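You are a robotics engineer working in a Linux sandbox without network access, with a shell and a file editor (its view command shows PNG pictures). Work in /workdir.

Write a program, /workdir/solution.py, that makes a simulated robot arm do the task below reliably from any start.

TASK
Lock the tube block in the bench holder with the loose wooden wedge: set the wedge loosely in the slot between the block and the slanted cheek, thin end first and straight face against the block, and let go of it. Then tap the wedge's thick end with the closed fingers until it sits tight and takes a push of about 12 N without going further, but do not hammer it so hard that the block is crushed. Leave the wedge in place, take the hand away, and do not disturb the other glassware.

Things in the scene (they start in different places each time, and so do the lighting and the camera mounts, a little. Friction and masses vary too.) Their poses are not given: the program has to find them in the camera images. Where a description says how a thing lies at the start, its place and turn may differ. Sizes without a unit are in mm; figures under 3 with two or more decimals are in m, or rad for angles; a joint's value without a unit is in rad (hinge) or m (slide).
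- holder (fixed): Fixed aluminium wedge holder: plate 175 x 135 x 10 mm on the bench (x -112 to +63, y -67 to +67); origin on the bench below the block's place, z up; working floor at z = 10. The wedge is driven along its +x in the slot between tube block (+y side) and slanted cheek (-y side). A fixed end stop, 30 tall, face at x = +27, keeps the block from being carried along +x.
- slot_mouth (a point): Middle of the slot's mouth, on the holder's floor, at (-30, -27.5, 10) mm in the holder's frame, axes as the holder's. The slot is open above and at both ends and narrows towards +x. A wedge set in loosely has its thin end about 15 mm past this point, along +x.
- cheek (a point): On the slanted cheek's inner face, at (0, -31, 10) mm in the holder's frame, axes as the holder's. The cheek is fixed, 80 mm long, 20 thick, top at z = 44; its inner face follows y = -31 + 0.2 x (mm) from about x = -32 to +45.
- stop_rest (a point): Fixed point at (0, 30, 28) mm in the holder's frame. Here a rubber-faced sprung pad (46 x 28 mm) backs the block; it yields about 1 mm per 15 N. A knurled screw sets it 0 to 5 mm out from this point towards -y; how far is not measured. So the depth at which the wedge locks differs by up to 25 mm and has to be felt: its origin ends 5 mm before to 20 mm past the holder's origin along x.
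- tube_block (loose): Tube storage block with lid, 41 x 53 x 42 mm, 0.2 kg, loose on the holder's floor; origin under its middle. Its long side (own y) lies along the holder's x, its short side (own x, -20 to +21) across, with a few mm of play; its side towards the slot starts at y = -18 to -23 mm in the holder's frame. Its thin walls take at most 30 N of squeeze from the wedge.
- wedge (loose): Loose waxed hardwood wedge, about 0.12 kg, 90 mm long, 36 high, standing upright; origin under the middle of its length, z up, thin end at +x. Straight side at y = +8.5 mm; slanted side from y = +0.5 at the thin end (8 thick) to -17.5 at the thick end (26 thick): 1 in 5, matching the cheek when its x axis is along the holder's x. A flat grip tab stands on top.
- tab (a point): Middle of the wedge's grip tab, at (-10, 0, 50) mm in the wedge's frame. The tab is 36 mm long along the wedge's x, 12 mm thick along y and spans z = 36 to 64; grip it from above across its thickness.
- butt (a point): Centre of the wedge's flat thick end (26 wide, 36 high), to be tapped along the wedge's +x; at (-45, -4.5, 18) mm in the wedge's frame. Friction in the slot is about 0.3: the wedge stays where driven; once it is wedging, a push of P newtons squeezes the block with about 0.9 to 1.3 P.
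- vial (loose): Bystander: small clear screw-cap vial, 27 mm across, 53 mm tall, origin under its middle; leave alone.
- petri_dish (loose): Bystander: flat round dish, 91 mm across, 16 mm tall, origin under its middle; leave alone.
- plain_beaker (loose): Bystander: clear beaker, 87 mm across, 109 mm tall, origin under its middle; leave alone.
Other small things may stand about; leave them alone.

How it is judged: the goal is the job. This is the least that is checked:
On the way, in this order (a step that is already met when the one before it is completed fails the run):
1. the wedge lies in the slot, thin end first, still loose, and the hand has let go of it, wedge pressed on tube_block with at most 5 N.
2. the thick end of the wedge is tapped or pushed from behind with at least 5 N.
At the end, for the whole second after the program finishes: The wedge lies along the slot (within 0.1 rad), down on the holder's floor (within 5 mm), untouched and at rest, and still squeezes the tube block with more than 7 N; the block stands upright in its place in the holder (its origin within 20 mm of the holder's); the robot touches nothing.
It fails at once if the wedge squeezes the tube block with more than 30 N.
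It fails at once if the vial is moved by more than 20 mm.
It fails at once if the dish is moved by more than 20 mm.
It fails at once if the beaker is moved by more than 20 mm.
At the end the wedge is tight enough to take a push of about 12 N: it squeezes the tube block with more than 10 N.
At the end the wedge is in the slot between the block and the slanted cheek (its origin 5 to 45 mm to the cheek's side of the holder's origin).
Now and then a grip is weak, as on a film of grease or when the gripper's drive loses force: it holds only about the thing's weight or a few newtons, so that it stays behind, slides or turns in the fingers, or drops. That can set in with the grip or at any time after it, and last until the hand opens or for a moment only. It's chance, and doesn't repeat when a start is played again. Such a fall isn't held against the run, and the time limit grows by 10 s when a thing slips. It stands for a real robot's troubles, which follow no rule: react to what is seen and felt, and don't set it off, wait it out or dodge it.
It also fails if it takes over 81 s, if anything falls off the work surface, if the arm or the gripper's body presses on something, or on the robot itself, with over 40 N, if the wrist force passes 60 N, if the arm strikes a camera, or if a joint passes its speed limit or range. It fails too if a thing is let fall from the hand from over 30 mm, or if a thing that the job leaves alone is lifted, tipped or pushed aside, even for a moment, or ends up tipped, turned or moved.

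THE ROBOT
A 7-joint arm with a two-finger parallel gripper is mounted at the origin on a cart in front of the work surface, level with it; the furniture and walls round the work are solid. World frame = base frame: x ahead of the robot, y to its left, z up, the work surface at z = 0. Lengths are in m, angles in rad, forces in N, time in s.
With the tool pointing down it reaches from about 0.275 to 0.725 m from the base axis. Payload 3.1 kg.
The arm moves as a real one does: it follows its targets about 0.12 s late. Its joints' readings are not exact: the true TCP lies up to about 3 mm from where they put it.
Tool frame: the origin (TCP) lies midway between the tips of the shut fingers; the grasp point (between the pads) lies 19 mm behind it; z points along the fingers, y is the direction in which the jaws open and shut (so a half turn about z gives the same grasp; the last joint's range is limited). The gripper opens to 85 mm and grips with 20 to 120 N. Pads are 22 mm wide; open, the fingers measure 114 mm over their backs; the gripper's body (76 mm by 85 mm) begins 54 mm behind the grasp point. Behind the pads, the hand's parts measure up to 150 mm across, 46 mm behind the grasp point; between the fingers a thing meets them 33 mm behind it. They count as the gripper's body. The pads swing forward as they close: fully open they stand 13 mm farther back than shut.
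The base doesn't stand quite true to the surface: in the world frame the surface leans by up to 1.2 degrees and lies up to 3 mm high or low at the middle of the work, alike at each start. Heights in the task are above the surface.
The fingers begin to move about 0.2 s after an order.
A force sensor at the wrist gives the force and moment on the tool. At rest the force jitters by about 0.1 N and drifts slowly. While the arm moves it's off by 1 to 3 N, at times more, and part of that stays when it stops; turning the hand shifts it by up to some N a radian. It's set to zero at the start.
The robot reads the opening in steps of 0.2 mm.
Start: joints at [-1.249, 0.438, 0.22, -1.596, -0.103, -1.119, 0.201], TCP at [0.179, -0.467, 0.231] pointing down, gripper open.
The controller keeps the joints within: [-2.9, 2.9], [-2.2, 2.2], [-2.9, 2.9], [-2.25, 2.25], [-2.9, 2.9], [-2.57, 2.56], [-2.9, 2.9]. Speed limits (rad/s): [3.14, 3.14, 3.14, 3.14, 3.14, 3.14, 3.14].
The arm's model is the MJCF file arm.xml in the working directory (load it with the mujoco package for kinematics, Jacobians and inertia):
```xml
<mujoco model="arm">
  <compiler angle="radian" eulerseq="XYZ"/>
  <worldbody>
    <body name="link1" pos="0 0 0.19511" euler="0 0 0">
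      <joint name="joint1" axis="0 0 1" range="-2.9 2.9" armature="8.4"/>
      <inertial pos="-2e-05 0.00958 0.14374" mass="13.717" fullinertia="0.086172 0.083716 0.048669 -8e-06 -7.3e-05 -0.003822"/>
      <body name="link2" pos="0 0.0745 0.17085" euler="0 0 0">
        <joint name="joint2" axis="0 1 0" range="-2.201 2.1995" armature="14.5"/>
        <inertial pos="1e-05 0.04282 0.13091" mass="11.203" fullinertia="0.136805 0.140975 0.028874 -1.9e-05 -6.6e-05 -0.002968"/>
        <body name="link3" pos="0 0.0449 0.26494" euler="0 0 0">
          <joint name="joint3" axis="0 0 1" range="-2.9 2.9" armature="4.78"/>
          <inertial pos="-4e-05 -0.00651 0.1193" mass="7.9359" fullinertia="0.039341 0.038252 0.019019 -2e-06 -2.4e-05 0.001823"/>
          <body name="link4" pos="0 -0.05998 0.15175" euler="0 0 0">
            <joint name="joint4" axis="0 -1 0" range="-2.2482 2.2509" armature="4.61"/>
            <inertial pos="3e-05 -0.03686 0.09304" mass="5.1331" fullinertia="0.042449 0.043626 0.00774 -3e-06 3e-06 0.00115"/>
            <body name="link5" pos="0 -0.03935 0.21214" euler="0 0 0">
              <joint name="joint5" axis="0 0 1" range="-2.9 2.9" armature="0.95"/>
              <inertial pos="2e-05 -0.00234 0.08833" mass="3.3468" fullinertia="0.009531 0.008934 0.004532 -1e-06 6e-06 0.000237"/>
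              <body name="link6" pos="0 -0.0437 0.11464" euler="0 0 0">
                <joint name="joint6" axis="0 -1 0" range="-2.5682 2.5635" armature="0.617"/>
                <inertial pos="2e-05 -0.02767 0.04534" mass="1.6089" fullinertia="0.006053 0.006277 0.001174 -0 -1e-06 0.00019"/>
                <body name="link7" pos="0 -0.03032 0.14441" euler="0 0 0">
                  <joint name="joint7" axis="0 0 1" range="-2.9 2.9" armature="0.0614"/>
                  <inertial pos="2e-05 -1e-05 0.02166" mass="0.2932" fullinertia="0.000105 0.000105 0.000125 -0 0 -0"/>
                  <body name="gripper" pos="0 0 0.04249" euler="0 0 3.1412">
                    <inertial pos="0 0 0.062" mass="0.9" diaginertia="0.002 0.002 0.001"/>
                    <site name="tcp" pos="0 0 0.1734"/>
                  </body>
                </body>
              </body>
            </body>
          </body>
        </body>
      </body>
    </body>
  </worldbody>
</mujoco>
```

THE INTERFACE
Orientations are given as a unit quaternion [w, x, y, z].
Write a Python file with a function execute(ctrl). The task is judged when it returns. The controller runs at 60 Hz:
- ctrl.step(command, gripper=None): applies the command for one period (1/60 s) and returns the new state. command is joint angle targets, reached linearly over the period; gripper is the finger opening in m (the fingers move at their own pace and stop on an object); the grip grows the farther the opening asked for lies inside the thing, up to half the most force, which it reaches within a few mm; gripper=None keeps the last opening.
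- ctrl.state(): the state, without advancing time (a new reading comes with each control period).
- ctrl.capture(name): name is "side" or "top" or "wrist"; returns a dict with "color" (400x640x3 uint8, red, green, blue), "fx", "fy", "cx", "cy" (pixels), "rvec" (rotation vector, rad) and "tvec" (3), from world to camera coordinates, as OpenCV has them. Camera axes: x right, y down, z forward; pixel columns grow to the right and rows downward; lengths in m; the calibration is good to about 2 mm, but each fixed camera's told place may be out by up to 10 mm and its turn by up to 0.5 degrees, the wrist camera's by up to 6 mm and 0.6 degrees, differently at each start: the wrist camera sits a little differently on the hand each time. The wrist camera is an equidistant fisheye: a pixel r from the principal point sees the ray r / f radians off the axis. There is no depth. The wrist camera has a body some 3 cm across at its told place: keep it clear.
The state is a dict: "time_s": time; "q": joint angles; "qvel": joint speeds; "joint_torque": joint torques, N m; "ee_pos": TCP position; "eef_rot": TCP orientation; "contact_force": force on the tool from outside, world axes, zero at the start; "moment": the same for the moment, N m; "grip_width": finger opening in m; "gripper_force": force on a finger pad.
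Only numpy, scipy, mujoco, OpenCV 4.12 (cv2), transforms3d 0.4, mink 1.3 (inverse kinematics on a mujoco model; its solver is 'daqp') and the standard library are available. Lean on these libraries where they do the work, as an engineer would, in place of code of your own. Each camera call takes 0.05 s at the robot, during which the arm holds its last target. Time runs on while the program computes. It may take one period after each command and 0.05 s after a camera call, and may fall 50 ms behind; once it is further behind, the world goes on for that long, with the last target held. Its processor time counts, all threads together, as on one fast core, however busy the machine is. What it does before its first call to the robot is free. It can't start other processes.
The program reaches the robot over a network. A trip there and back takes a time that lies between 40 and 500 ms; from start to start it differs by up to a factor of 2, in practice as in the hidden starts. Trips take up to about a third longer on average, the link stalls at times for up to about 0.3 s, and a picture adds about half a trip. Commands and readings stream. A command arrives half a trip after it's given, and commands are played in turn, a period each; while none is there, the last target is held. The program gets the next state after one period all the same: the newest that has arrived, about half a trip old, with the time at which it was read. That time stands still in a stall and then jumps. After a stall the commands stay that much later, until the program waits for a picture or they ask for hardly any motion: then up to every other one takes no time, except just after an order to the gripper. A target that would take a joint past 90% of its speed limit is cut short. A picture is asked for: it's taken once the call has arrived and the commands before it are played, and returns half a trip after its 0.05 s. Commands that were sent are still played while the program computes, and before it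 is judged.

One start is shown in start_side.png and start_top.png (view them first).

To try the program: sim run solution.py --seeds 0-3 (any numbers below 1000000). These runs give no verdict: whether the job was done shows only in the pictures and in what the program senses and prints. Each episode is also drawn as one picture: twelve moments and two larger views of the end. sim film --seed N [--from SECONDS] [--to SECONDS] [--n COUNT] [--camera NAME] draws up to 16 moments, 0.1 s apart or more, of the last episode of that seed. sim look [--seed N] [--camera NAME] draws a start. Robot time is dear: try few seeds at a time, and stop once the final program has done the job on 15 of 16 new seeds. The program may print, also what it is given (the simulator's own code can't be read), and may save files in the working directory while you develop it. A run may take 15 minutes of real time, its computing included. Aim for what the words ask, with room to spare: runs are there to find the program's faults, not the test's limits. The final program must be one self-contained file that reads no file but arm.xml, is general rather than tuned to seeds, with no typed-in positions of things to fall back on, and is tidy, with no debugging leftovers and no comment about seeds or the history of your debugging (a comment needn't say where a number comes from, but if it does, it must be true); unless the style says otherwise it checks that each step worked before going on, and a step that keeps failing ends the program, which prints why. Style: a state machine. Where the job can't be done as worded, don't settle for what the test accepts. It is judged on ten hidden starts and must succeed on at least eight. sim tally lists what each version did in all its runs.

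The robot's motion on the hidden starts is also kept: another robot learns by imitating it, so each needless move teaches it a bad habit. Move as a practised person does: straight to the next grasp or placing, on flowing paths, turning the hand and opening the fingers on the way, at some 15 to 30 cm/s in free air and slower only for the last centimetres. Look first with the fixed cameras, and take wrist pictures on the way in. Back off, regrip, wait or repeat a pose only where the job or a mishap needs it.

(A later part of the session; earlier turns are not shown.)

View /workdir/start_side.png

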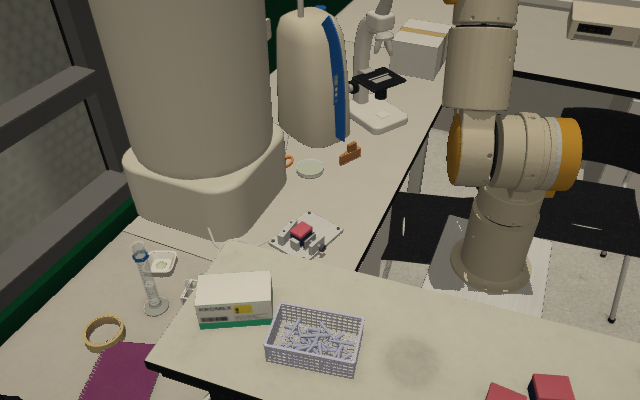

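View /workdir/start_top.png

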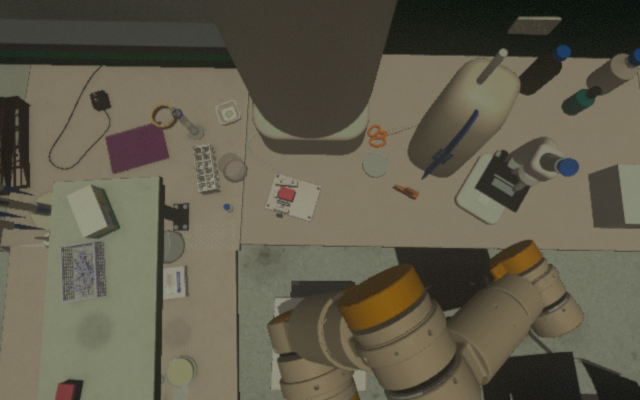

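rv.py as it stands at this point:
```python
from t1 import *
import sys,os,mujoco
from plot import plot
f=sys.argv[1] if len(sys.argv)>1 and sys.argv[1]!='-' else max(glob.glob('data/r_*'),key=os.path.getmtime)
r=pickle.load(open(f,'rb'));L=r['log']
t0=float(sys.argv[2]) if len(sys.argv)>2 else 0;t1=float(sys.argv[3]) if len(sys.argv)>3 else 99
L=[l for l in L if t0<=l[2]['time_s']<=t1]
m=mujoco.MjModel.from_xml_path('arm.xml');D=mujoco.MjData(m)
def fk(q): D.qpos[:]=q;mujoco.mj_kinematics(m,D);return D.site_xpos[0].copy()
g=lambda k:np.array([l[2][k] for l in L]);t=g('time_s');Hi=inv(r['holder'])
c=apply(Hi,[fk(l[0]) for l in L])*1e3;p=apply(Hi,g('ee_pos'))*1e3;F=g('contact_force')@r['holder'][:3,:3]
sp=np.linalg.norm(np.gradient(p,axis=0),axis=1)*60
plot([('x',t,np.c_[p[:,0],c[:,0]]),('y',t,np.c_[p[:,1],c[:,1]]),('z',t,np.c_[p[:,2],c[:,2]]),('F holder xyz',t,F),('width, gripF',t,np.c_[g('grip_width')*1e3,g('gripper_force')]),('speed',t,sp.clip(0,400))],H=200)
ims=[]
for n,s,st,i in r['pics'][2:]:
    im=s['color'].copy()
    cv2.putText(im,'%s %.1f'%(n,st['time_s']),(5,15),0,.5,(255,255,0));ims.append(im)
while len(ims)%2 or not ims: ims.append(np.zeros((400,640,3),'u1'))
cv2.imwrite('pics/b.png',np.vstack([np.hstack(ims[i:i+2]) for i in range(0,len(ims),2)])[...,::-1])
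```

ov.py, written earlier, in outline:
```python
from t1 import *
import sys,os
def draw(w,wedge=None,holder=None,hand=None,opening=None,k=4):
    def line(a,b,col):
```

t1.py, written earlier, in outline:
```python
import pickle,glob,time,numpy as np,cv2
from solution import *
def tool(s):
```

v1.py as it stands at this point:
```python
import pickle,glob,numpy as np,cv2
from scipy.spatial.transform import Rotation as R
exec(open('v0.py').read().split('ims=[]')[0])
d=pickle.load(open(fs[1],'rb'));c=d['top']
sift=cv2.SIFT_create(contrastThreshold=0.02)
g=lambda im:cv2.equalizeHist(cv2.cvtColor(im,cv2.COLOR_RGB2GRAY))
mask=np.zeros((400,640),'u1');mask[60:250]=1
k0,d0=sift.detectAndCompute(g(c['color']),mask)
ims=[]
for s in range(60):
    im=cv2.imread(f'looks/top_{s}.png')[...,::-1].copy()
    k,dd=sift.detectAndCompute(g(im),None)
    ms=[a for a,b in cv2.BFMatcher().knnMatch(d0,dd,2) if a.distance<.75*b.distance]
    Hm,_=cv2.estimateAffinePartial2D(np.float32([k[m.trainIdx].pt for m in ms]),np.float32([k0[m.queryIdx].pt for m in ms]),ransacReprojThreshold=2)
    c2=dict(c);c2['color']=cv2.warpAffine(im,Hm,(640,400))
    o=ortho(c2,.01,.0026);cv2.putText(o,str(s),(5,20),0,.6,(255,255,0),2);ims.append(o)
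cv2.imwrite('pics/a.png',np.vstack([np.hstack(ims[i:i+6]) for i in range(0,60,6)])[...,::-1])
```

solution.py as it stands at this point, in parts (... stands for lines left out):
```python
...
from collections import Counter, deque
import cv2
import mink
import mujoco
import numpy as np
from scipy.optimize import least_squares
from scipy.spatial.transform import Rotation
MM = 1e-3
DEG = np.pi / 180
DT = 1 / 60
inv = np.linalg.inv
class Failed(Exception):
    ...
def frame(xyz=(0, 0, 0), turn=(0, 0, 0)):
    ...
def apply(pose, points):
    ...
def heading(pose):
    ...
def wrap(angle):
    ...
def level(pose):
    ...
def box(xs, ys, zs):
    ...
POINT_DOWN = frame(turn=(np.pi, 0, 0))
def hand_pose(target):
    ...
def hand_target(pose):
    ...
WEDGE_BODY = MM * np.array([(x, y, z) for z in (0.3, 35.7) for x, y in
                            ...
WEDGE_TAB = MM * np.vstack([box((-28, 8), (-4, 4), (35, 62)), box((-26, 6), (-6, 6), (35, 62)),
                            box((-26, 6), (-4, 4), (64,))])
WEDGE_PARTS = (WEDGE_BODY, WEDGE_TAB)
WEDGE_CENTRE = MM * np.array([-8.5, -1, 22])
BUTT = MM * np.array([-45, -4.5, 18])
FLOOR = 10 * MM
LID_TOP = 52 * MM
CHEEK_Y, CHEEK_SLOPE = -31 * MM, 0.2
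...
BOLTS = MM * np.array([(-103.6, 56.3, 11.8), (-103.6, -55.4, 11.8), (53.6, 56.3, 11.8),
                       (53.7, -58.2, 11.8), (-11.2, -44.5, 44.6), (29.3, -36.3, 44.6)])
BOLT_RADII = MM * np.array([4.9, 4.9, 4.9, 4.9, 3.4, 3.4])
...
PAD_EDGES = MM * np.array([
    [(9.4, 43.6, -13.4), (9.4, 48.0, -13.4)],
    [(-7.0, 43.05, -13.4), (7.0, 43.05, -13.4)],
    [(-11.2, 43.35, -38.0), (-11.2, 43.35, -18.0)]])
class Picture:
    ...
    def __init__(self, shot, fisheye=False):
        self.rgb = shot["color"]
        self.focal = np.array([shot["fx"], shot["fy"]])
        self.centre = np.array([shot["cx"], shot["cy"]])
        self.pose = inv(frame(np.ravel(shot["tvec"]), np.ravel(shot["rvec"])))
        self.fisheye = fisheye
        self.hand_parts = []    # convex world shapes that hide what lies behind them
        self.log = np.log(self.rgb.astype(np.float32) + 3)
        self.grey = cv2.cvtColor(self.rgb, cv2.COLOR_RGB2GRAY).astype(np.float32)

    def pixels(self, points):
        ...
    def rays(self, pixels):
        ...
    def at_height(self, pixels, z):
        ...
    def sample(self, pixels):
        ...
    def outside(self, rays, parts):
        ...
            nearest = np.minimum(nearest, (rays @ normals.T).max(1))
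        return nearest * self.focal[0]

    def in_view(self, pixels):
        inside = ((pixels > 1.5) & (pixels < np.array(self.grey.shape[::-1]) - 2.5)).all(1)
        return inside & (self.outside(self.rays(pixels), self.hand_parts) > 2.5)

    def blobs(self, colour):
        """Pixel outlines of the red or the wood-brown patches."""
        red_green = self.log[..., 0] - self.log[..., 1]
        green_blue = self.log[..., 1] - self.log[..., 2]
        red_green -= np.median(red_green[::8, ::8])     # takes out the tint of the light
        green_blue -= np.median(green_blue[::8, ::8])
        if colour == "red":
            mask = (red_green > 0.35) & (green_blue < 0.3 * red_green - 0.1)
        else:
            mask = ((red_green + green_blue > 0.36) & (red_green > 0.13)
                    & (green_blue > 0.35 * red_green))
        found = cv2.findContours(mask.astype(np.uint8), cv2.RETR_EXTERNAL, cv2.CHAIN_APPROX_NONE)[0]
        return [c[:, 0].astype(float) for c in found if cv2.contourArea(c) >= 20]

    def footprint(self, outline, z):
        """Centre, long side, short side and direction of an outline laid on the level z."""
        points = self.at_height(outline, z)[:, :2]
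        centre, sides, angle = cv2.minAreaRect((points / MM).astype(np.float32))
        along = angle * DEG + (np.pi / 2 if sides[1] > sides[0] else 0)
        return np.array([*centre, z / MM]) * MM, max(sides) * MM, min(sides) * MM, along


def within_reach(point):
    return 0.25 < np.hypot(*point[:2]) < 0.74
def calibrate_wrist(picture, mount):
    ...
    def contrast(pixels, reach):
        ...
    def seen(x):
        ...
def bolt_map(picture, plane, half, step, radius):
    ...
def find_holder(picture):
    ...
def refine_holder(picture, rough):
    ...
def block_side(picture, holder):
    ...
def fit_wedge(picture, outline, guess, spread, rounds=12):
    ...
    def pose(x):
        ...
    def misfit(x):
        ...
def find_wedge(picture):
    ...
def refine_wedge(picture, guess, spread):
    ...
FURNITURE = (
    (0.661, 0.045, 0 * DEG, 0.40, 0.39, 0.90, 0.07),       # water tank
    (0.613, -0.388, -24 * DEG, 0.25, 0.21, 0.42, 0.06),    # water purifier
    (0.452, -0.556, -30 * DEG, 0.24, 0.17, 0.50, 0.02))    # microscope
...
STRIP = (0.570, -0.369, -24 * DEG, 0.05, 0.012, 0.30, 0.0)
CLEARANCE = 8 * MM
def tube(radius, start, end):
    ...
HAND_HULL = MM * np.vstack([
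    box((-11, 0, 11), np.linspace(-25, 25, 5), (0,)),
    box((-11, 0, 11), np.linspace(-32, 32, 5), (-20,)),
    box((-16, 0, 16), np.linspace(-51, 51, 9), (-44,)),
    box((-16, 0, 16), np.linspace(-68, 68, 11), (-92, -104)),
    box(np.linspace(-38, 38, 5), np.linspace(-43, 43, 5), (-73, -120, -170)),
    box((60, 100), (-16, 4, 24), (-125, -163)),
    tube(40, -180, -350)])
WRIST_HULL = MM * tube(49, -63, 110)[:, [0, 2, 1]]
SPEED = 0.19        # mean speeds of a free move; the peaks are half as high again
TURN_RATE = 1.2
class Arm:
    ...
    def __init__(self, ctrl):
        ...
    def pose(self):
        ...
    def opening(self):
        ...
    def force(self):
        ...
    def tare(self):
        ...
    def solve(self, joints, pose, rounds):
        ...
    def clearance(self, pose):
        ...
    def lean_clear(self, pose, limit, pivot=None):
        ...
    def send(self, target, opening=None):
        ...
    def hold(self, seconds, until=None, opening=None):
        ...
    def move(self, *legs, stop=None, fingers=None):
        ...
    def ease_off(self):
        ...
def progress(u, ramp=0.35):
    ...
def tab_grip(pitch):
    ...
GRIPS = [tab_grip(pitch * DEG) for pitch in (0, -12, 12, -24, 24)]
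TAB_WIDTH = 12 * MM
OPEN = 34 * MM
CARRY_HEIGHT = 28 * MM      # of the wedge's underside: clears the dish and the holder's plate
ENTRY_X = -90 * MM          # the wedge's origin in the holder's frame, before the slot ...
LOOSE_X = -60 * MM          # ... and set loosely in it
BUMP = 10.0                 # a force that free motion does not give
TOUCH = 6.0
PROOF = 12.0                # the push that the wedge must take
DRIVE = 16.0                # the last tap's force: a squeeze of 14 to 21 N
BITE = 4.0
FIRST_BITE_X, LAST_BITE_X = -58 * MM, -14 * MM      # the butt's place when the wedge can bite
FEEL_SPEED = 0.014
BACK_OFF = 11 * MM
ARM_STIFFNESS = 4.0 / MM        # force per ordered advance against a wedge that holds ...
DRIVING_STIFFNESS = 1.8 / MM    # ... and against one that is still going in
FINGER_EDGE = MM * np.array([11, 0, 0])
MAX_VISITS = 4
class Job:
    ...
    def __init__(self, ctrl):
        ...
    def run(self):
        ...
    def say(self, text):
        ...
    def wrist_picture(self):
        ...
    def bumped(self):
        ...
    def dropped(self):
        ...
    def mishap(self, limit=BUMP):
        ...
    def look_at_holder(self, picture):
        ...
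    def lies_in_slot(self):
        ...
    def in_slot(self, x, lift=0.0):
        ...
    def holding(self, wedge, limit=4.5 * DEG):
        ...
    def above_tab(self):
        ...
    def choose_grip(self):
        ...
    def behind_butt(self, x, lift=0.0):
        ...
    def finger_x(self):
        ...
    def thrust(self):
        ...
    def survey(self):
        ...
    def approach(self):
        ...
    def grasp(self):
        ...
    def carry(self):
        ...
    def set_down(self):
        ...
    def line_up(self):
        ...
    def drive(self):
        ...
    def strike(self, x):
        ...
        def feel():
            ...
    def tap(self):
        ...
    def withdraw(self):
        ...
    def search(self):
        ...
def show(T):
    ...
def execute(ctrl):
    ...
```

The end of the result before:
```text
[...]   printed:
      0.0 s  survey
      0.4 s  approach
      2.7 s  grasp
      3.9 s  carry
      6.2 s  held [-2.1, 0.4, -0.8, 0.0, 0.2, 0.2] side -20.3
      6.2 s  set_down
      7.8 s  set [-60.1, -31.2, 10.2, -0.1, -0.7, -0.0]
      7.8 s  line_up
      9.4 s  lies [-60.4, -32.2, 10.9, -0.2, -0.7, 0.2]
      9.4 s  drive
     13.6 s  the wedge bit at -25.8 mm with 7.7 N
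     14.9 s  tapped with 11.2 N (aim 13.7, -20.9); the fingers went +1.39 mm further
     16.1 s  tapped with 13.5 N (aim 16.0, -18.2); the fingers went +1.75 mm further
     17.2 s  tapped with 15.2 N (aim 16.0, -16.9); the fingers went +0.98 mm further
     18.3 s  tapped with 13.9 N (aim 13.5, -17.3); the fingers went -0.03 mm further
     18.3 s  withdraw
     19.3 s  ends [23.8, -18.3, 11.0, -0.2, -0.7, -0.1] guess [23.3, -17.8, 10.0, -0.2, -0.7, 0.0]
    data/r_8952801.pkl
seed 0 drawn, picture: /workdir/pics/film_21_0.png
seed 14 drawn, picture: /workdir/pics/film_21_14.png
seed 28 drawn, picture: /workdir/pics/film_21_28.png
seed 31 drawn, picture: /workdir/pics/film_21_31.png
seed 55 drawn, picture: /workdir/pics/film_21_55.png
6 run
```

```bash
cd /workdir; python rv.py data/r_931359.pkl 2 9; cp pics/a.png pics/c.png; cat > t7.py <<'E'
from ov import *
L=lambda n:pickle.load(open(f'data/r_{n}.pkl','rb'))
r=L(7978661);a=r['pics'][-1][1]['color'];b=r['pics'][-2][1]['color']
r=L(7788564);t=r['pics'][0][1]['color'];c=cv2.resize(t[150:220,370:482],(640,400),interpolation=cv2.INTER_NEAREST)
P=Picture(r['pics'][0][1]);rg=P.log[...,0]-P.log[...,1];gb=P.log[...,1]-P.log[...,2];rg-=np.median(rg);gb-=np.median(gb)
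print(rg[178:196,420].round(2),gb[178:196,420].round(2),t[178:196,420].T)
cv2.imwrite('pics/b.png',np.vstack([np.hstack([a,b]),np.hstack([t,c]),np.hstack([L(8876563)['pics'][-1][1]['color'],L(6645493)['pics'][-1][1]['color']])])[...,::-1])
E
python t7.py
```

View /workdir/pics/b.png

View /workdir/pics/c.png

```text
[-0.    0.01  0.01  0.01  0.01  0.01 -0.   -0.01 -0.    0.01 -0.   -0.   -0.01  0.02 -0.   -0.01  0.01  0.01] [ 0.   -0.    0.   -0.01  0.    0.    0.    0.    0.01 -0.01 -0.01  0.01  0.01 -0.02  0.    0.    0.    0.01] [[123 122 123 122 124 122 122 122 121 122 122 121 122 123 123 123 123 122]
 [119 116 118 117 119 117 118 119 117 117 118 117 119 116 119 120 118 116]
 [104 102 103 103 104 102 103 104 101 103 104 101 103 104 104 105 103 101]]
```

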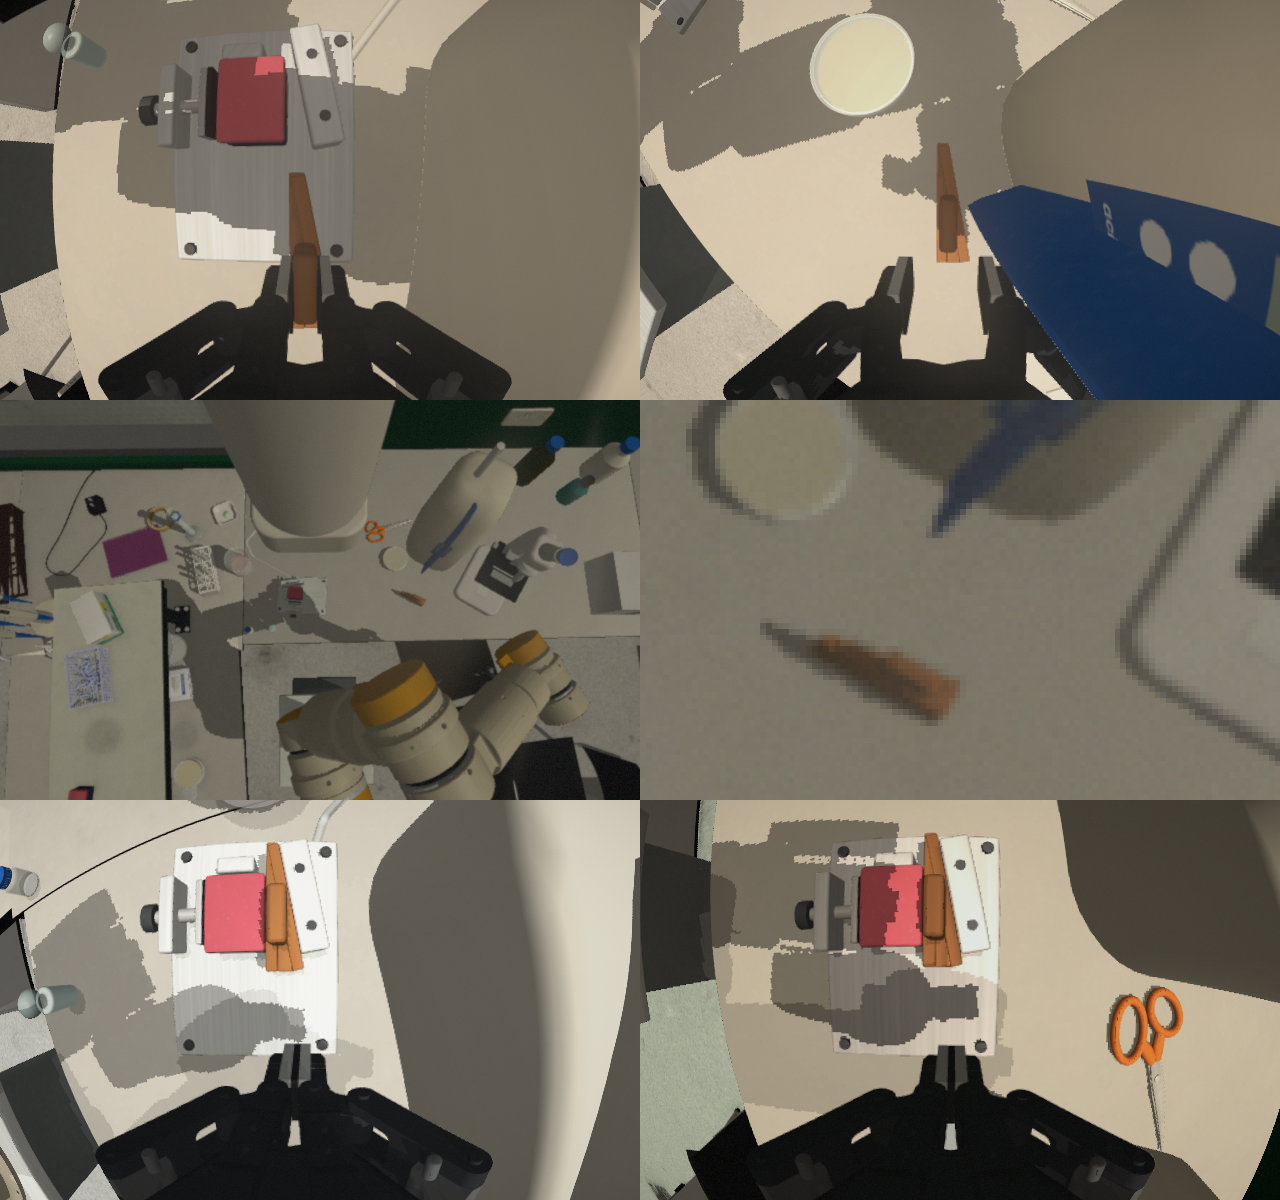

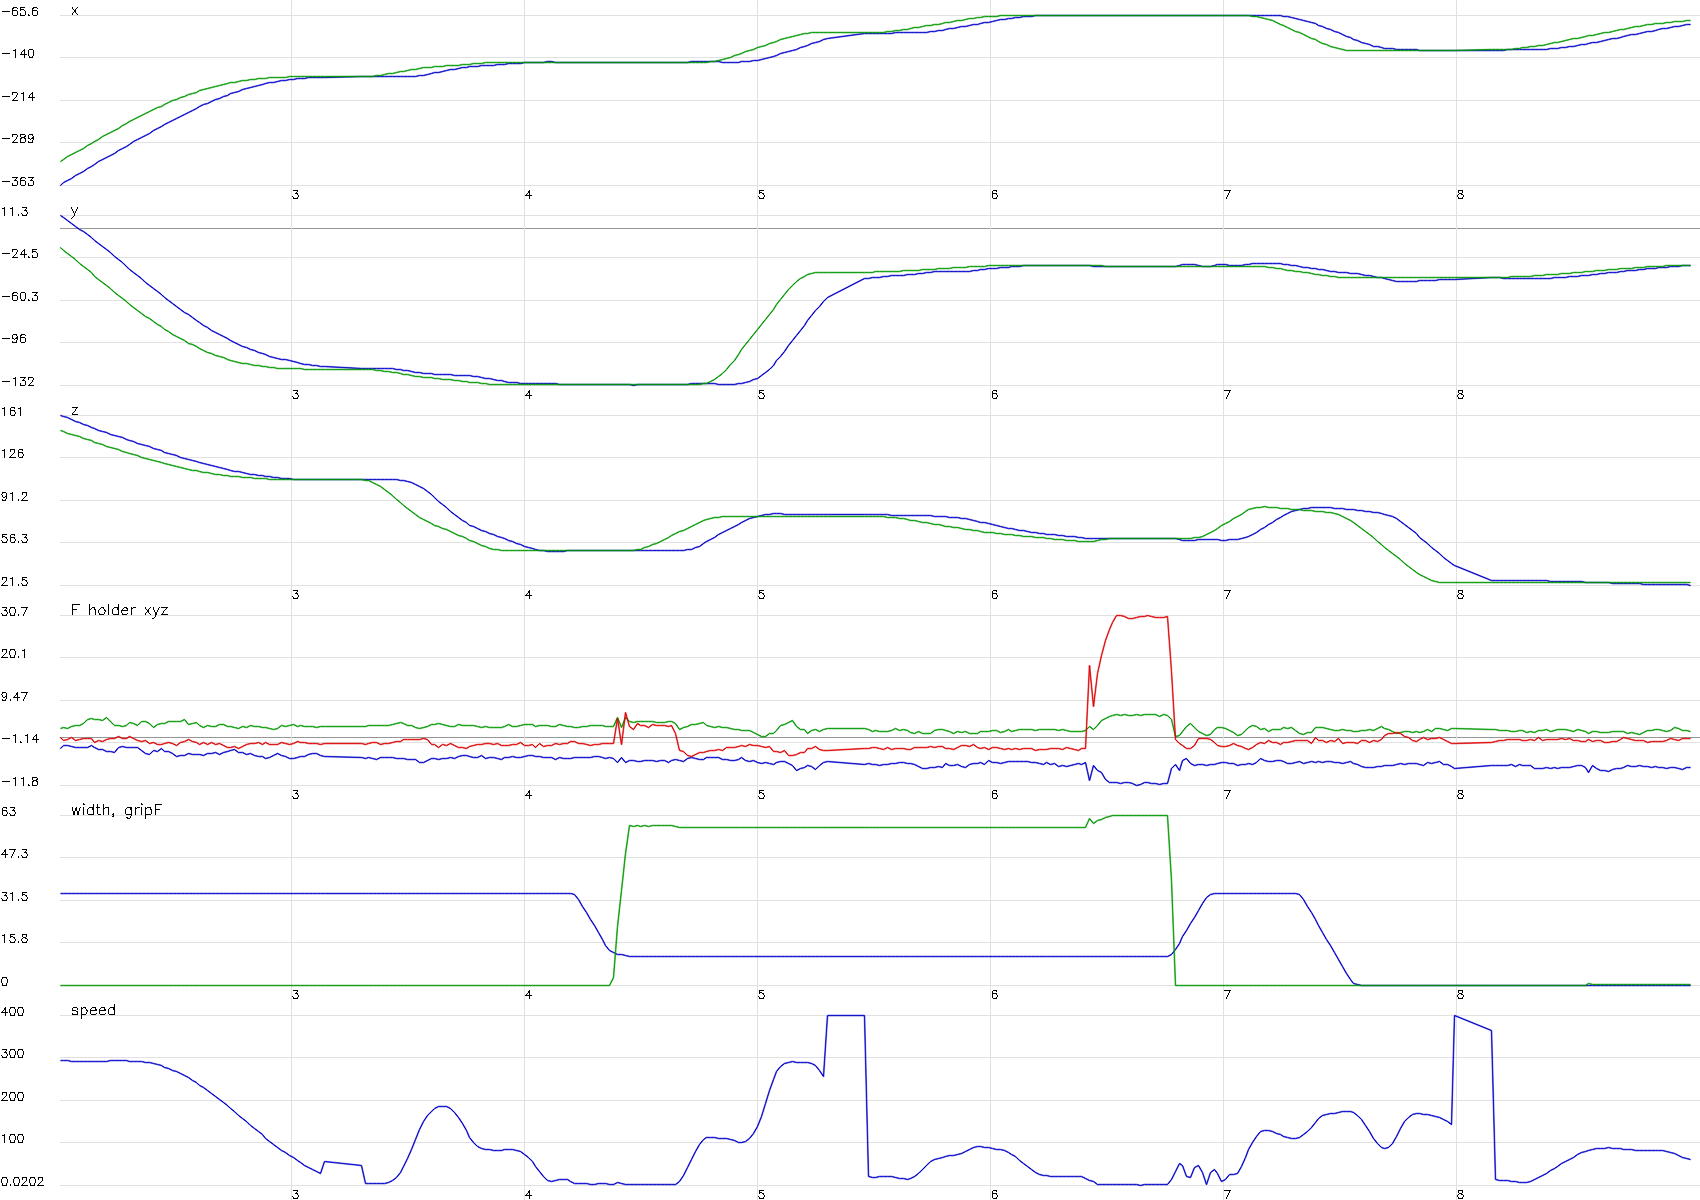

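```bash
cd /workdir; python - <<'E'
s=open('solution.py').read()
a=s.index("    def blobs(self, colour):");b=s.index("    def footprint(")
s=s[:a]+'''    def blobs(self, colour):
        """Pixel outlines of the red or the wood-brown patches."""
        # Balanced so that the bench is grey; differences of channels then ignore shade and glare.
        rgb = self.rgb.astype(np.float32)
        sparse = rgb[::8, ::8].reshape(-1, 3) + 1
        red, green, blue = cv2.split(rgb * np.median(sparse[:, :1] / sparse, axis=0))
        if colour == "red":
            strength, hue_fits = red - green, green - blue < 0.12 * (red - green)
        else:
            strength = red - blue
            hue_fits = (green - blue > 0.18 * strength) & (green - blue < 0.7 * strength)
        # A patch ends where its colour has fallen to half.
        least = np.maximum(0.5 * cv2.dilate(strength, np.ones((5, 5))), np.maximum(0.15 * red, 13))
        mask = cv2.morphologyEx((hue_fits & (strength > least)).astype(np.uint8), cv2.MORPH_CLOSE,
                                np.ones((3, 3)))
        found = cv2.findContours(mask, cv2.RETR_EXTERNAL, cv2.CHAIN_APPROX_NONE)[0]
        return [c[:, 0].astype(float) for c in found if cv2.contourArea(c) >= 20]

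'''+s[b:]
s=s.replace("        self.log = np.log(self.rgb.astype(np.float32) + 3)\n","")
open('solution.py','w').write(s)
E
for s in $(seq 60 159); do f=$(sim look --seed $s --camera top | awk '{print $2}'); mv $f looks/top_$s.png; done
cat > t8.py <<'E'
from t1 import *
import solution
c=pickle.load(open('data/p0_1_981.pkl','rb'))['top']
sift=cv2.SIFT_create(contrastThreshold=0.02)
g=lambda im:cv2.equalizeHist(cv2.cvtColor(im,cv2.COLOR_RGB2GRAY))
mask=np.zeros((400,640),'u1');mask[60:250]=1
k0,d0=sift.detectAndCompute(g(c['color']),mask)
import os
if not os.path.exists('data/tops.pkl'):
  shots=[];P0=Picture(c)
  for s in range(160):
    im=cv2.imread(f'looks/top_{s}.png')[...,::-1].copy();k,dd=sift.detectAndCompute(g(im),None)
    ms=[a for a,b in cv2.BFMatcher().knnMatch(d0,dd,2) if a.distance<.75*b.distance]
    Hm,_=cv2.estimateAffinePartial2D(np.float32([k0[m.queryIdx].pt for m in ms]),np.float32([k[m.trainIdx].pt for m in ms]),ransacReprojThreshold=2)
    uv=box(np.linspace(200,500,4),np.linspace(120,250,4),(1,));X=P0.at_height(uv[:,:2],0)
    K=np.array([[c['fx'],0,c['cx']],[0,c['fy'],c['cy']],[0,0,1]]);_,rv,tv=cv2.solvePnP(X,uv@Hm.T,K,None,np.array(c['rvec']).copy(),np.array(c['tvec']).copy(),True)
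    shots.append(dict(c,color=im,rvec=rv.ravel(),tvec=tv.ravel()))
  pickle.dump(shots,open('data/tops.pkl','wb'))
res=[];fw=solution.fit_wedge
for s,shot in enumerate(pickle.load(open('data/tops.pkl','rb'))):
    ms=[]
    def f(*a,**k): o=fw(*a,**k);ms.append(round(o[1],2));return o
    solution.fit_wedge=f
    P=Picture(shot);H=find_holder(P);W=find_wedge(P);res.append((H,W))
    if H is None or W is None or len(ms)!=2 or min(ms)>.5 or max(ms)<1.6*min(ms) or abs(wrap(heading(W)-heading(H)))>.9: print(s,show(H),show(W),ms)
pickle.dump(res,open('data/poses.pkl','wb'))
A=np.array([np.r_[show(H)[[0,1,5]],show(W)[[0,1,5]]] for H,W in res if H is not None and W is not None]);print(len(A),A.min(0),A.max(0))
E
python t8.py
cat > t9.py <<'E'
from ov import *
import solution
class C:
    def state(s): return s.st
    def capture(s,n): return s.shot
for f in sorted(glob.glob('data/r_*'),key=os.path.getmtime):
    r=pickle.load(open(f,'rb'))
    if len(r['pics'])<4 or r['wedge'] is None: continue
    c=C();c.st=r['pics'][0][2];j=Job(c);j.told_mount,j.mount=r['told'],r['mount'];H=r['holder'];o=[]
    for k,(n,shot,st,i) in enumerate(r['pics'][2:]):
        if n!='wrist': continue
        c.st,c.shot=st,shot;w,hand=j.wrist_picture()
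        def go(G,sp):
            e=w.pixels(apply(G,WEDGE_CENTRE));near=[b for b in w.blobs('wood') if np.linalg.norm(b-e,axis=1).min()<50]
            return fit_wedge(w,max(near,key=len),G,sp,30) if near else (G,9)
        if st['grip_width']>.02:
            G=find_wedge(Picture(r['pics'][0][1]));T,m=go(G,(.015,.015,.004,0,0,.1));o.append('hover z %.1f (%.2f)'%((inv(H)@T)[2,3]*1e3,m))
        elif st['grip_width']>.008:
            G=min((hand@inv(g) for g in GRIPS),key=lambda G:-G[2,2]);T,m=go(G,(1.5*MM,MM,8*MM,0,8*DEG,DEG));o.append('held %s (%.2f)'%(show(inv(G)@T)[[0,2,4]].round(1),m))
        else:
            G=H@frame((-.06,-.032,.01)) if hand[2,3]<.06 else H@frame((.008,-.021,.01));T,m=go(G,(.015,.005,.01,0,0,.1));o.append('slot %s (%.2f)'%(show(inv(H)@T)[:3].round(1),m))
    print(f[7:-4],*o)
E
python t9.py
```

```text
0 [512.45  61.49   0.     0.     0.    74.  ] [ 604.1  -112.97    0.      0.      0.     39.14] [np.float64(0.61), np.float64(1.04)]
1 [502.08 147.99   0.     0.     0.    95.  ] [ 493.97 -373.36    0.      0.      0.     75.28] [np.float64(0.76), np.float64(0.84)]
2 [504.4  103.12   0.     0.     0.    76.  ] [ 451.7  -210.3     0.      0.      0.     48.44] [np.float64(0.58), np.float64(0.92)]
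3 [504.47 -16.73   0.     0.     0.    86.  ] [ 494.79 -244.51    0.      0.      0.     73.82] [np.float64(0.78), np.float64(0.9)]
4 [497.24 114.29   0.     0.     0.    75.  ] [ 514.63 -160.28    0.      0.      0.     69.81] [np.float64(0.67), np.float64(0.87)]
5 [529.77  55.04   0.     0.     0.    80.  ] [ 534.1  -135.86    0.      0.      0.     54.82] [np.float64(0.65), np.float64(0.83)]
6 [451.93 117.9    0.     0.     0.    82.  ] [ 480.7  -289.65    0.      0.      0.     93.65] [np.float64(0.51), np.float64(1.08)]
7 [483.73  70.84   0.     0.     0.    79.  ] [ 503.62 -179.33    0.      0.      0.     58.53] [np.float64(0.74), np.float64(1.09)]
8 [454.27 110.31   0.     0.     0.    91.  ] [ 421.11 -302.18    0.      0.      0.     56.98] [np.float64(0.66), np.float64(0.84)]
9 [478.47  93.73   0.     0.     0.    91.  ] [ 482.78 -265.38    0.      0.      0.     42.34] [np.float64(0.65), np.float64(1.06)]
10 [462.43  37.88   0.     0.     0.    77.  ] [ 421.69 -207.93    0.      0.      0.     60.52] [np.float64(0.57), np.float64(0.87)]
11 [461.04  38.89   0.     0.     0.    74.  ] [ 491.65 -344.2     0.      0.      0.     72.47] [np.float64(0.52), np.float64(0.94)]
12 [511.39  90.32   0.     0.     0.    78.  ] None [np.float64(0.83), np.float64(0.99)]
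13 [497.49  90.41   0.     0.     0.    80.  ] [ 541.86 -106.65    0.      0.      0.     91.45] [np.float64(0.73), np.float64(0.9)]
14 [546.16 128.91   0.     0.     0.    93.  ] [ 565.06 -349.13    0.      0.      0.     43.66] [np.float64(0.77), np.float64(0.98)]
15 [462.56 179.27   0.     0.     0.    75.  ] [ 503.25 -301.75    0.      0.      0.     93.84] [np.float64(0.58), np.float64(1.01)]
16 [490.93 -67.44   0.     0.     0.    81.  ] [ 502.87 -261.75    0.      0.      0.     84.79] [np.float64(0.57), np.float64(0.97)]
17 [499.69 -59.45   0.     0.     0.    82.  ] [ 475.98 -391.56    0.      0.      0.     83.39] [np.float64(0.74), np.float64(0.89)]
19 [501.97  90.56   0.     0.     0.    75.  ] [ 452.35 -123.02    0.      0.      0.     67.75] [np.float64(0.52), np.float64(0.92)]
20 [512.51  90.05   0.     0.     0.    86.  ] [ 491.36 -332.85    0.      0.      0.     62.64] [np.float64(0.6), np.float64(0.85)]
21 [476.69 109.96   0.     0.     0.    76.  ] None [np.float64(0.94), np.float64(0.96)]
22 [480.32  33.81   0.     0.     0.    88.  ] [ 522.76 -260.52    0.      0.      0.     43.98] [np.float64(0.75), np.float64(0.98)]
23 [542.77 126.64   0.     0.     0.    76.  ] [ 578.6  -341.49    0.      0.      0.     62.13] [np.float64(0.67), np.float64(1.02)]
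24 [453.24 132.     0.     0.     0.    85.  ] [ 557.07 -340.47    0.      0.      0.     70.68] [np.float64(0.8), np.float64(0.93)]
26 [459.24 -12.86   0.     0.     0.    90.  ] [ 418.76 -280.22    0.      0.      0.     61.14] [np.float64(0.59), np.float64(0.91)]
27 [453.62  52.35   0.     0.     0.    81.  ] [ 555.19 -119.02    0.      0.      0.     50.9 ] [np.float64(0.72), np.float64(0.79)]
29 [508.17 -68.44   0.     0.     0.    80.  ] [ 463.12 -270.62    0.      0.      0.     78.53] [np.float64(0.53), np.float64(0.89)]
30 [509.96 -13.93   0.     0.     0.    86.  ] [ 530.88 -356.32    0.      0.      0.     79.68] [np.float64(0.59), np.float64(0.89)]
31 [538.51 -97.2    0.     0.     0.    85.  ] [-144.93 -527.97    0.      0.      0.    -57.7 ] [np.float64(0.79), np.float64(0.62), np.float64(0.71), np.float64(0.95)]
32 [434.49 149.85   0.     0.     0.    81.  ] [ 501.91 -378.68    0.      0.      0.     80.28] [np.float64(0.73), np.float64(0.86)]
33 [547.24 129.53   0.     0.     0.    79.  ] [ 389.29 -328.26    0.      0.      0.     43.82] [np.float64(0.53), np.float64(0.95)]
34 [449.98 181.9    0.     0.     0.    88.  ] [ 506.29 -233.82    0.      0.      0.     83.1 ] [np.float64(0.66), np.float64(0.9)]
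35 [526.59  -3.69   0.     0.     0.    95.  ] [ 407.54 -184.95    0.      0.      0.     49.97] [np.float64(0.54), np.float64(1.05)]
36 [550.03 130.42   0.     0.     0.    83.  ] [ 430.78 -324.99    0.      0.      0.     66.05] [np.float64(0.69), np.float64(0.91)]
38 [478.44 122.61   0.     0.     0.    88.  ] [ 480.46 -226.82    0.      0.      0.     44.61] [np.float64(0.71), np.float64(1.04)]
39 [449.82  93.94   0.     0.     0.    80.  ] [ 498.32 -351.49    0.      0.      0.     85.58] [np.float64(0.68), np.float64(0.89)]
40 [458.94  72.64   0.     0.     0.    74.  ] [ 430.74 -212.22    0.      0.      0.     46.27] [np.float64(0.57), np.float64(1.0)]
41 [453.35 116.63   0.     0.     0.    93.  ] [ 561.48 -327.47    0.      0.      0.     96.4 ] [np.float64(0.66), np.float64(0.89)]
43 [462.26  56.68   0.     0.     0.    93.  ] [ 510.8  -161.77    0.      0.      0.    100.85] [np.float64(0.65), np.float64(0.88)]
44 [519.77   7.04   0.     0.     0.    95.  ] [ 559.95 -310.98    0.      0.      0.     66.53] [np.float64(0.74), np.float64(1.08)]
46 [522.16  93.73   0.     0.     0.    88.  ] [ 521.6  -353.12    0.      0.      0.     78.24] [np.float64(0.77), np.float64(0.86)]
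47 [488.6   19.59   0.     0.     0.    76.  ] [ 531.46 -246.22    0.      0.      0.     90.39] [np.float64(0.66), np.float64(0.94)]
48 [457.56  -5.02   0.     0.     0.    89.  ] [ 468.44 -195.11    0.      0.      0.     44.62] [np.float64(0.65), np.float64(0.85)]
49 [470.02 142.32   0.     0.     0.    88.  ] [ 569.36 -267.91    0.      0.      0.     82.57] [np.float64(0.73), np.float64(0.82)]
50 [549.33 -18.96   0.     0.     0.    96.  ] [ 430.75 -229.17    0.      0.      0.     65.72] [np.float64(0.57), np.float64(0.93)]
51 [503.06 -26.11   0.     0.     0.    79.  ] [ 395.01 -281.53    0.      0.      0.     91.26] [np.float64(0.52), np.float64(0.99)]
53 [492.29 152.68   0.     0.     0.    95.  ] [ 524.12 -166.21    0.      0.      0.     57.8 ] [np.float64(0.58), np.float64(0.91)]
54 [452.81 154.2    0.     0.     0.    86.  ] [ 493.07 -300.      0.      0.      0.     88.02] [np.float64(0.58), np.float64(0.9)]
55 [564.9   25.33   0.     0.     0.    79.  ] [ 366.03 -320.15    0.      0.      0.     80.42] [np.float64(1.69), np.float64(1.47), np.float64(0.62), np.float64(0.98)]
56 [557.02  79.34   0.     0.     0.    91.  ] [ 466.75 -237.68    0.      0.      0.     78.6 ] [np.float64(0.64), np.float64(0.88)]
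57 [508.44 -79.78   0.     0.     0.    81.  ] [ 509.34 -398.71    0.      0.      0.     71.91] [np.float64(0.67), np.float64(0.89)]
58 [557.41  86.01   0.     0.     0.    78.  ] [ 410.32 -333.48    0.      0.      0.     57.35] [np.float64(0.7), np.float64(0.9)]
59 [545.04 183.31   0.     0.     0.    82.  ] [ 482.09 -122.59    0.      0.      0.     85.18] [np.float64(0.67), np.float64(1.02)]
60 [505.8  101.92   0.     0.     0.    96.  ] [ 384.83 -270.93    0.      0.      0.     40.98] [np.float64(0.55), np.float64(1.08)]
61 [480.33  -6.35   0.     0.     0.    89.  ] [ 450.51 -201.81    0.      0.      0.     82.59] [np.float64(0.72), np.float64(0.93)]
62 [552.1  138.75   0.     0.     0.    80.  ] [ 491.76 -373.82    0.      0.      0.     43.16] [np.float64(0.74), np.float64(1.03)]
63 [566.78 161.62   0.     0.     0.    85.  ] [ 546.55 -228.03    0.      0.      0.     75.66] [np.float64(0.71), np.float64(0.76)]
64 [504.15  38.26   0.     0.     0.    81.  ] [ 441.92 -430.3     0.      0.      0.     76.21] [np.float64(0.54), np.float64(0.86)]
66 [550.27 171.7    0.     0.     0.    88.  ] None [np.float64(0.81), np.float64(1.12)]
67 [498.73 118.96   0.     0.     0.    80.  ] [ 486.86 -184.1     0.      0.      0.     40.22] [np.float64(0.65), np.float64(1.01)]
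68 [556.92 141.96   0.     0.     0.    88.  ] [ 419.8  -408.37    0.      0.      0.     89.94] [np.float64(0.65), np.float64(0.94)]
70 [488.01   6.38   0.     0.     0.    95.  ] [ 527.75 -256.19    0.      0.      0.     62.08] [np.float64(0.53), np.float64(0.93)]
71 [456.41  30.27   0.     0.     0.    88.  ] None [np.float64(0.9), np.float64(1.1)]
72 [473.99  73.73   0.     0.     0.    76.  ] [ 461.54 -121.23    0.      0.      0.     61.52] [np.float64(0.52), np.float64(1.03)]
73 [560.15  77.83   0.     0.     0.    97.  ] [ 492.95 -142.61    0.      0.      0.     46.94] [np.float64(0.78), np.float64(0.59), np.float64(0.54), np.float64(0.86)]
75 [477.02  79.23   0.     0.     0.    89.  ] [ 521.84 -221.36    0.      0.      0.     91.98] [np.float64(0.82), np.float64(0.65), np.float64(0.59), np.float64(0.93)]
76 [491.39 205.49   0.     0.     0.    90.  ] [ 446.96 -178.61    0.      0.      0.     43.38] [np.float64(0.59), np.float64(0.98)]
77 [555.63 -26.5    0.     0.     0.    81.  ] [ 457.36 -341.59    0.      0.      0.     81.66] [np.float64(0.72), np.float64(1.06)]
78 [550.01 134.25   0.     0.     0.    93.  ] [ 493.5  -277.98    0.      0.      0.     57.64] [np.float64(0.75), np.float64(1.06)]
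79 [507.76  95.81   0.     0.     0.    74.  ] [ 558.56 -200.82    0.      0.      0.     78.05] [np.float64(0.7), np.float64(0.97)]
80 [558.29 -12.24   0.     0.     0.    86.  ] [ 508.23 -292.12    0.      0.      0.     59.77] [np.float64(0.65), np.float64(1.07)]
81 [570.9   73.36   0.     0.     0.    88.  ] [-185.65 -459.      0.      0.      0.    -72.09] [np.float64(0.75), np.float64(0.48), np.float64(0.58), np.float64(0.96)]
82 [472.64  32.63   0.     0.     0.    96.  ] [ 482.12 -389.37    0.      0.      0.     69.35] [np.float64(0.73), np.float64(0.89)]
83 [477.88 -52.33   0.     0.     0.    81.  ] [ 532.3  -347.7     0.      0.      0.     82.05] [np.float64(0.8), np.float64(0.98)]
84 [542.57  68.43   0.     0.     0.    94.  ] None [np.float64(0.84), np.float64(1.01)]
85 [451.48  66.64   0.     0.     0.    85.  ] None [np.float64(0.86), np.float64(0.98)]
86 [479.32  20.39   0.     0.     0.    82.  ] [ 454.04 -177.77    0.      0.      0.     57.22] [np.float64(0.61), np.float64(0.83)]
88 [519.8  104.12   0.     0.     0.    89.  ] [ 438.84 -404.88    0.      0.      0.     86.04] [np.float64(0.64), np.float64(1.01)]
89 [513.3   66.53   0.     0.     0.    74.  ] [ 559.25 -312.65    0.      0.      0.    102.1 ] [np.float64(0.57), np.float64(0.91)]
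91 [535.75  92.77   0.     0.     0.    80.  ] [ 539.58 -226.11    0.      0.      0.     93.13] [np.float64(0.7), np.float64(0.98)]
92 [534.02  20.27   0.     0.     0.    81.  ] [ 451.47 -377.16    0.      0.      0.     55.83] [np.float64(0.74), np.float64(0.86)]
95 [514.75  47.16   0.     0.     0.    82.  ] [ 502.18 -271.56    0.      0.      0.     73.46] [np.float64(0.79), np.float64(0.9)]
96 [555.99   4.52   0.     0.     0.    85.  ] [ 538.98 -405.23    0.      0.      0.     52.35] [np.float64(0.66), np.float64(1.16)]
98 [512.26  88.01   0.     0.     0.    80.  ] None [np.float64(0.91), np.float64(1.08)]
99 [490.06 104.68   0.     0.     0.    96.  ] [ 516.35 -262.44    0.      0.      0.     55.16] [np.float64(0.67), np.float64(0.97)]
100 [512.9  -57.89   0.     0.     0.    75.  ] None [np.float64(1.42), np.float64(1.17), np.float64(0.93), np.float64(0.87)]
101 [497.22 120.38   0.     0.     0.    86.  ] [ 518.87 -183.56    0.      0.      0.     85.88] [np.float64(0.68), np.float64(0.95)]
102 [468.76  92.07   0.     0.     0.    80.  ] [ 517.33 -398.65    0.      0.      0.     62.17] [np.float64(0.7), np.float64(0.96)]
105 [438.56 130.64   0.     0.     0.    85.  ] [ 457.88 -321.08    0.      0.      0.     90.87] [np.float64(0.6), np.float64(0.85)]
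107 [492.27 -47.86   0.     0.     0.    90.  ] [ 539.69 -335.98    0.      0.      0.     54.63] [np.float64(0.76), np.float64(0.88)]
108 [433.59 135.99   0.     0.     0.    81.  ] [ 505.8  -162.93    0.      0.      0.     74.04] [np.float64(0.68), np.float64(1.06)]
110 [565.14  -3.06   0.     0.     0.    85.  ] [ 510.37 -227.55    0.      0.      0.     56.66] [np.float64(0.6), np.float64(0.95)]
113 [484.92 -31.98   0.     0.     0.    88.  ] [ 475.84 -256.18    0.      0.      0.     80.45] [np.float64(0.68), np.float64(0.83)]
114 [461.67 -21.66   0.     0.     0.    89.  ] [ 587.92 -192.42    0.      0.      0.     39.77] [np.float64(1.52), np.float64(1.41), np.float64(0.74), np.float64(1.07)]
115 [525.26  15.31   0.     0.     0.    92.  ] [ 473.38 -393.21    0.      0.      0.     56.19] [np.float64(0.8), np.float64(0.87)]
116 [523.95  74.19   0.     0.     0.    95.  ] [ 420.86 -157.27    0.      0.      0.     51.7 ] [np.float64(0.77), np.float64(1.18)]
117 [561.99  51.06   0.     0.     0.    82.  ] [ 511.47 -291.81    0.      0.      0.     60.13] [np.float64(0.69), np.float64(0.94)]
118 [521.93  34.65   0.     0.     0.    78.  ] [ 484.82 -194.22    0.      0.      0.     90.84] [np.float64(0.64), np.float64(0.94)]
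119 [498.81 102.91   0.     0.     0.    77.  ] [ 471.98 -114.21    0.      0.      0.     96.4 ] [np.float64(0.62), np.float64(0.99)]
120 [500.32  94.53   0.     0.     0.    89.  ] [ 473.06 -336.3     0.      0.      0.     75.65] [np.float64(0.8), np.float64(0.87)]
121 [480.65 -98.06   0.     0.     0.    86.  ] [ 494.5  -286.37    0.      0.      0.     83.37] [np.float64(0.58), np.float64(0.93)]
122 [553.52  85.96   0.     0.     0.    78.  ] [ 466.48 -151.95    0.      0.      0.     79.47] [np.float64(0.64), np.float64(0.99)]
123 [507.34  90.61   0.     0.     0.    78.  ] [ 500.47 -181.71    0.      0.      0.     55.1 ] [np.float64(0.52), np.float64(1.0)]
125 [519.   119.72   0.     0.     0.    77.  ] [ 452.46 -216.34    0.      0.      0.     89.28] [np.float64(0.78), np.float64(1.02)]
126 [467.78  50.07   0.     0.     0.    97.  ] [ 493.26 -224.37    0.      0.      0.     46.39] [np.float64(0.57), np.float64(0.94)]
127 [520.38  90.04   0.     0.     0.    94.  ] [ 391.39 -305.58    0.      0.      0.     53.96] [np.float64(0.71), np.float64(0.91)]
128 [450.46 134.7    0.     0.     0.    83.  ] [ 499.78 -343.35    0.      0.      0.     62.57] [np.float64(0.71), np.float64(0.96)]
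131 [471.79  62.75   0.     0.     0.    77.  ] [ 520.35 -165.52    0.      0.      0.     88.31] [np.float64(0.75), np.float64(0.91)]
132 [436.97 148.09   0.     0.     0.    94.  ] [ 532.12 -188.29    0.      0.      0.    101.58] [np.float64(0.57), np.float64(0.91)]
133 [522.31  22.78   0.     0.     0.    86.  ] [ 480.17 -197.29    0.      0.      0.     84.19] [np.float64(0.63), np.float64(0.89)]
134 [565.08 -45.52   0.     0.     0.    91.  ] [ 465.21 -265.17    0.      0.      0.     62.51] [np.float64(0.56), np.float64(0.94)]
136 [513.06   7.14   0.     0.     0.    82.  ] [ 512.2  -300.15    0.      0.      0.     49.49] [np.float64(0.72), np.float64(1.06)]
137 [565.96  75.25   0.     0.     0.    88.  ] [ 462.87 -188.77    0.      0.      0.     89.63] [np.float64(0.51), np.float64(0.98)]
138 [482.13 147.81   0.     0.     0.    95.  ] [ 540.55 -151.63    0.      0.      0.     55.9 ] [np.float64(0.67), np.float64(1.01)]
139 [550.02 126.49   0.     0.     0.    75.  ] [ 556.96 -288.7     0.      0.      0.     48.23] [np.float64(0.71), np.float64(1.07)]
141 [447.47 108.     0.     0.     0.    78.  ] [ 525.74 -370.05    0.      0.      0.     65.65] [np.float64(0.59), np.float64(0.98)]
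142 [525.25  92.01   0.     0.     0.    95.  ] [ 407.93 -207.05    0.      0.      0.     90.8 ] [np.float64(0.53), np.float64(0.98)]
143 [447.18 162.96   0.     0.     0.    89.  ] [ 456.97 -302.41    0.      0.      0.     92.41] [np.float64(0.63), np.float64(0.81)]
144 [555.27  41.31   0.     0.     0.    75.  ] None [np.float64(0.96), np.float64(0.94)]
145 [470.71  85.68   0.     0.     0.    78.  ] [ 544.04 -123.82    0.      0.      0.     66.4 ] [np.float64(0.71), np.float64(0.9)]
146 [462.83  12.     0.     0.     0.    81.  ] None [np.float64(0.82), np.float64(0.91)]
147 [559.75  55.05   0.     0.     0.    86.  ] [ 510.07 -328.34    0.      0.      0.     48.27] [np.float64(0.75), np.float64(0.84)]
149 [550.8  -59.23   0.     0.     0.    91.  ] [ 442.94 -244.81    0.      0.      0.     49.2 ] [np.float64(0.6), np.float64(1.04)]
150 [537.15 -15.62   0.     0.     0.    81.  ] [ 375.73 -343.55    0.      0.      0.     81.6 ] [np.float64(0.6), np.float64(0.8)]
153 [504.09   9.11   0.     0.     0.    93.  ] [ 422.03 -385.38    0.      0.      0.     59.46] [np.float64(0.8), np.float64(1.0)]
155 [471.01  28.33   0.     0.     0.    88.  ] [ 450.99 -321.38    0.      0.      0.     89.37] [np.float64(1.13), np.float64(1.03), np.float64(0.58), np.float64(0.85)]
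157 [476.87  80.25   0.     0.     0.    78.  ] [ 554.34 -337.32    0.      0.      0.     43.11] [np.float64(0.68), np.float64(1.02)]
158 [438.72 122.42   0.     0.     0.    87.  ] None [np.float64(0.92), np.float64(1.17)]
159 [490.39 102.44   0.     0.     0.    80.  ] [ 436.84 -395.57    0.      0.      0.     44.71] [np.float64(0.67), np.float64(1.05)]
149 [ 430.7   -98.06   74.   -185.65 -527.97  -72.09] [ 579.74  205.49   97.    604.1  -106.65  102.88]
4580061 hover z -0.8 (0.29) held [ 0.4  5.9 -0.8] (0.28) slot [-58.8 -32.7  11.4] (0.41)
4580062 hover z 0.3 (0.28) held [-0.7  2.6 -0.2] (0.25)
4580007 hover z -0.5 (0.28) held [-0.7  2.7 -0.1] (0.24) slot [-60.1 -31.5  11.5] (0.35) slot [ 13.2 -20.   11. ] (0.26)
7978661 hover z 3.4 (0.30) hover z 4.3 (0.27) held [-1.1  1.9  1.4] (0.23)
931359 hover z 1.4 (0.32) held [-0.4 -0.8  0.8] (0.15) slot [-60.1 -31.5  10.8] (0.42) slot [  2.5 -22.1  11.9] (0.28)
8876563 hover z -1.8 (0.39) held [-0.   2.6 -1.4] (0.31) slot [-59.9 -32.3  11.8] (0.35) slot [  2.9 -22.1  12.5] (0.32)
6645493 hover z 0.3 (0.44) held [ 0.5  2.3 -0.2] (0.27) slot [-58.  -31.7  11.9] (0.30) slot [  7.2 -21.8  13.7] (0.33)
8952801 hover z -5.5 (9.00) held [-2.  -0.1  0.8] (0.26) slot [-60.8 -31.9  10.4] (0.47) slot [ 23.3 -18.3  11.7] (0.30)
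```

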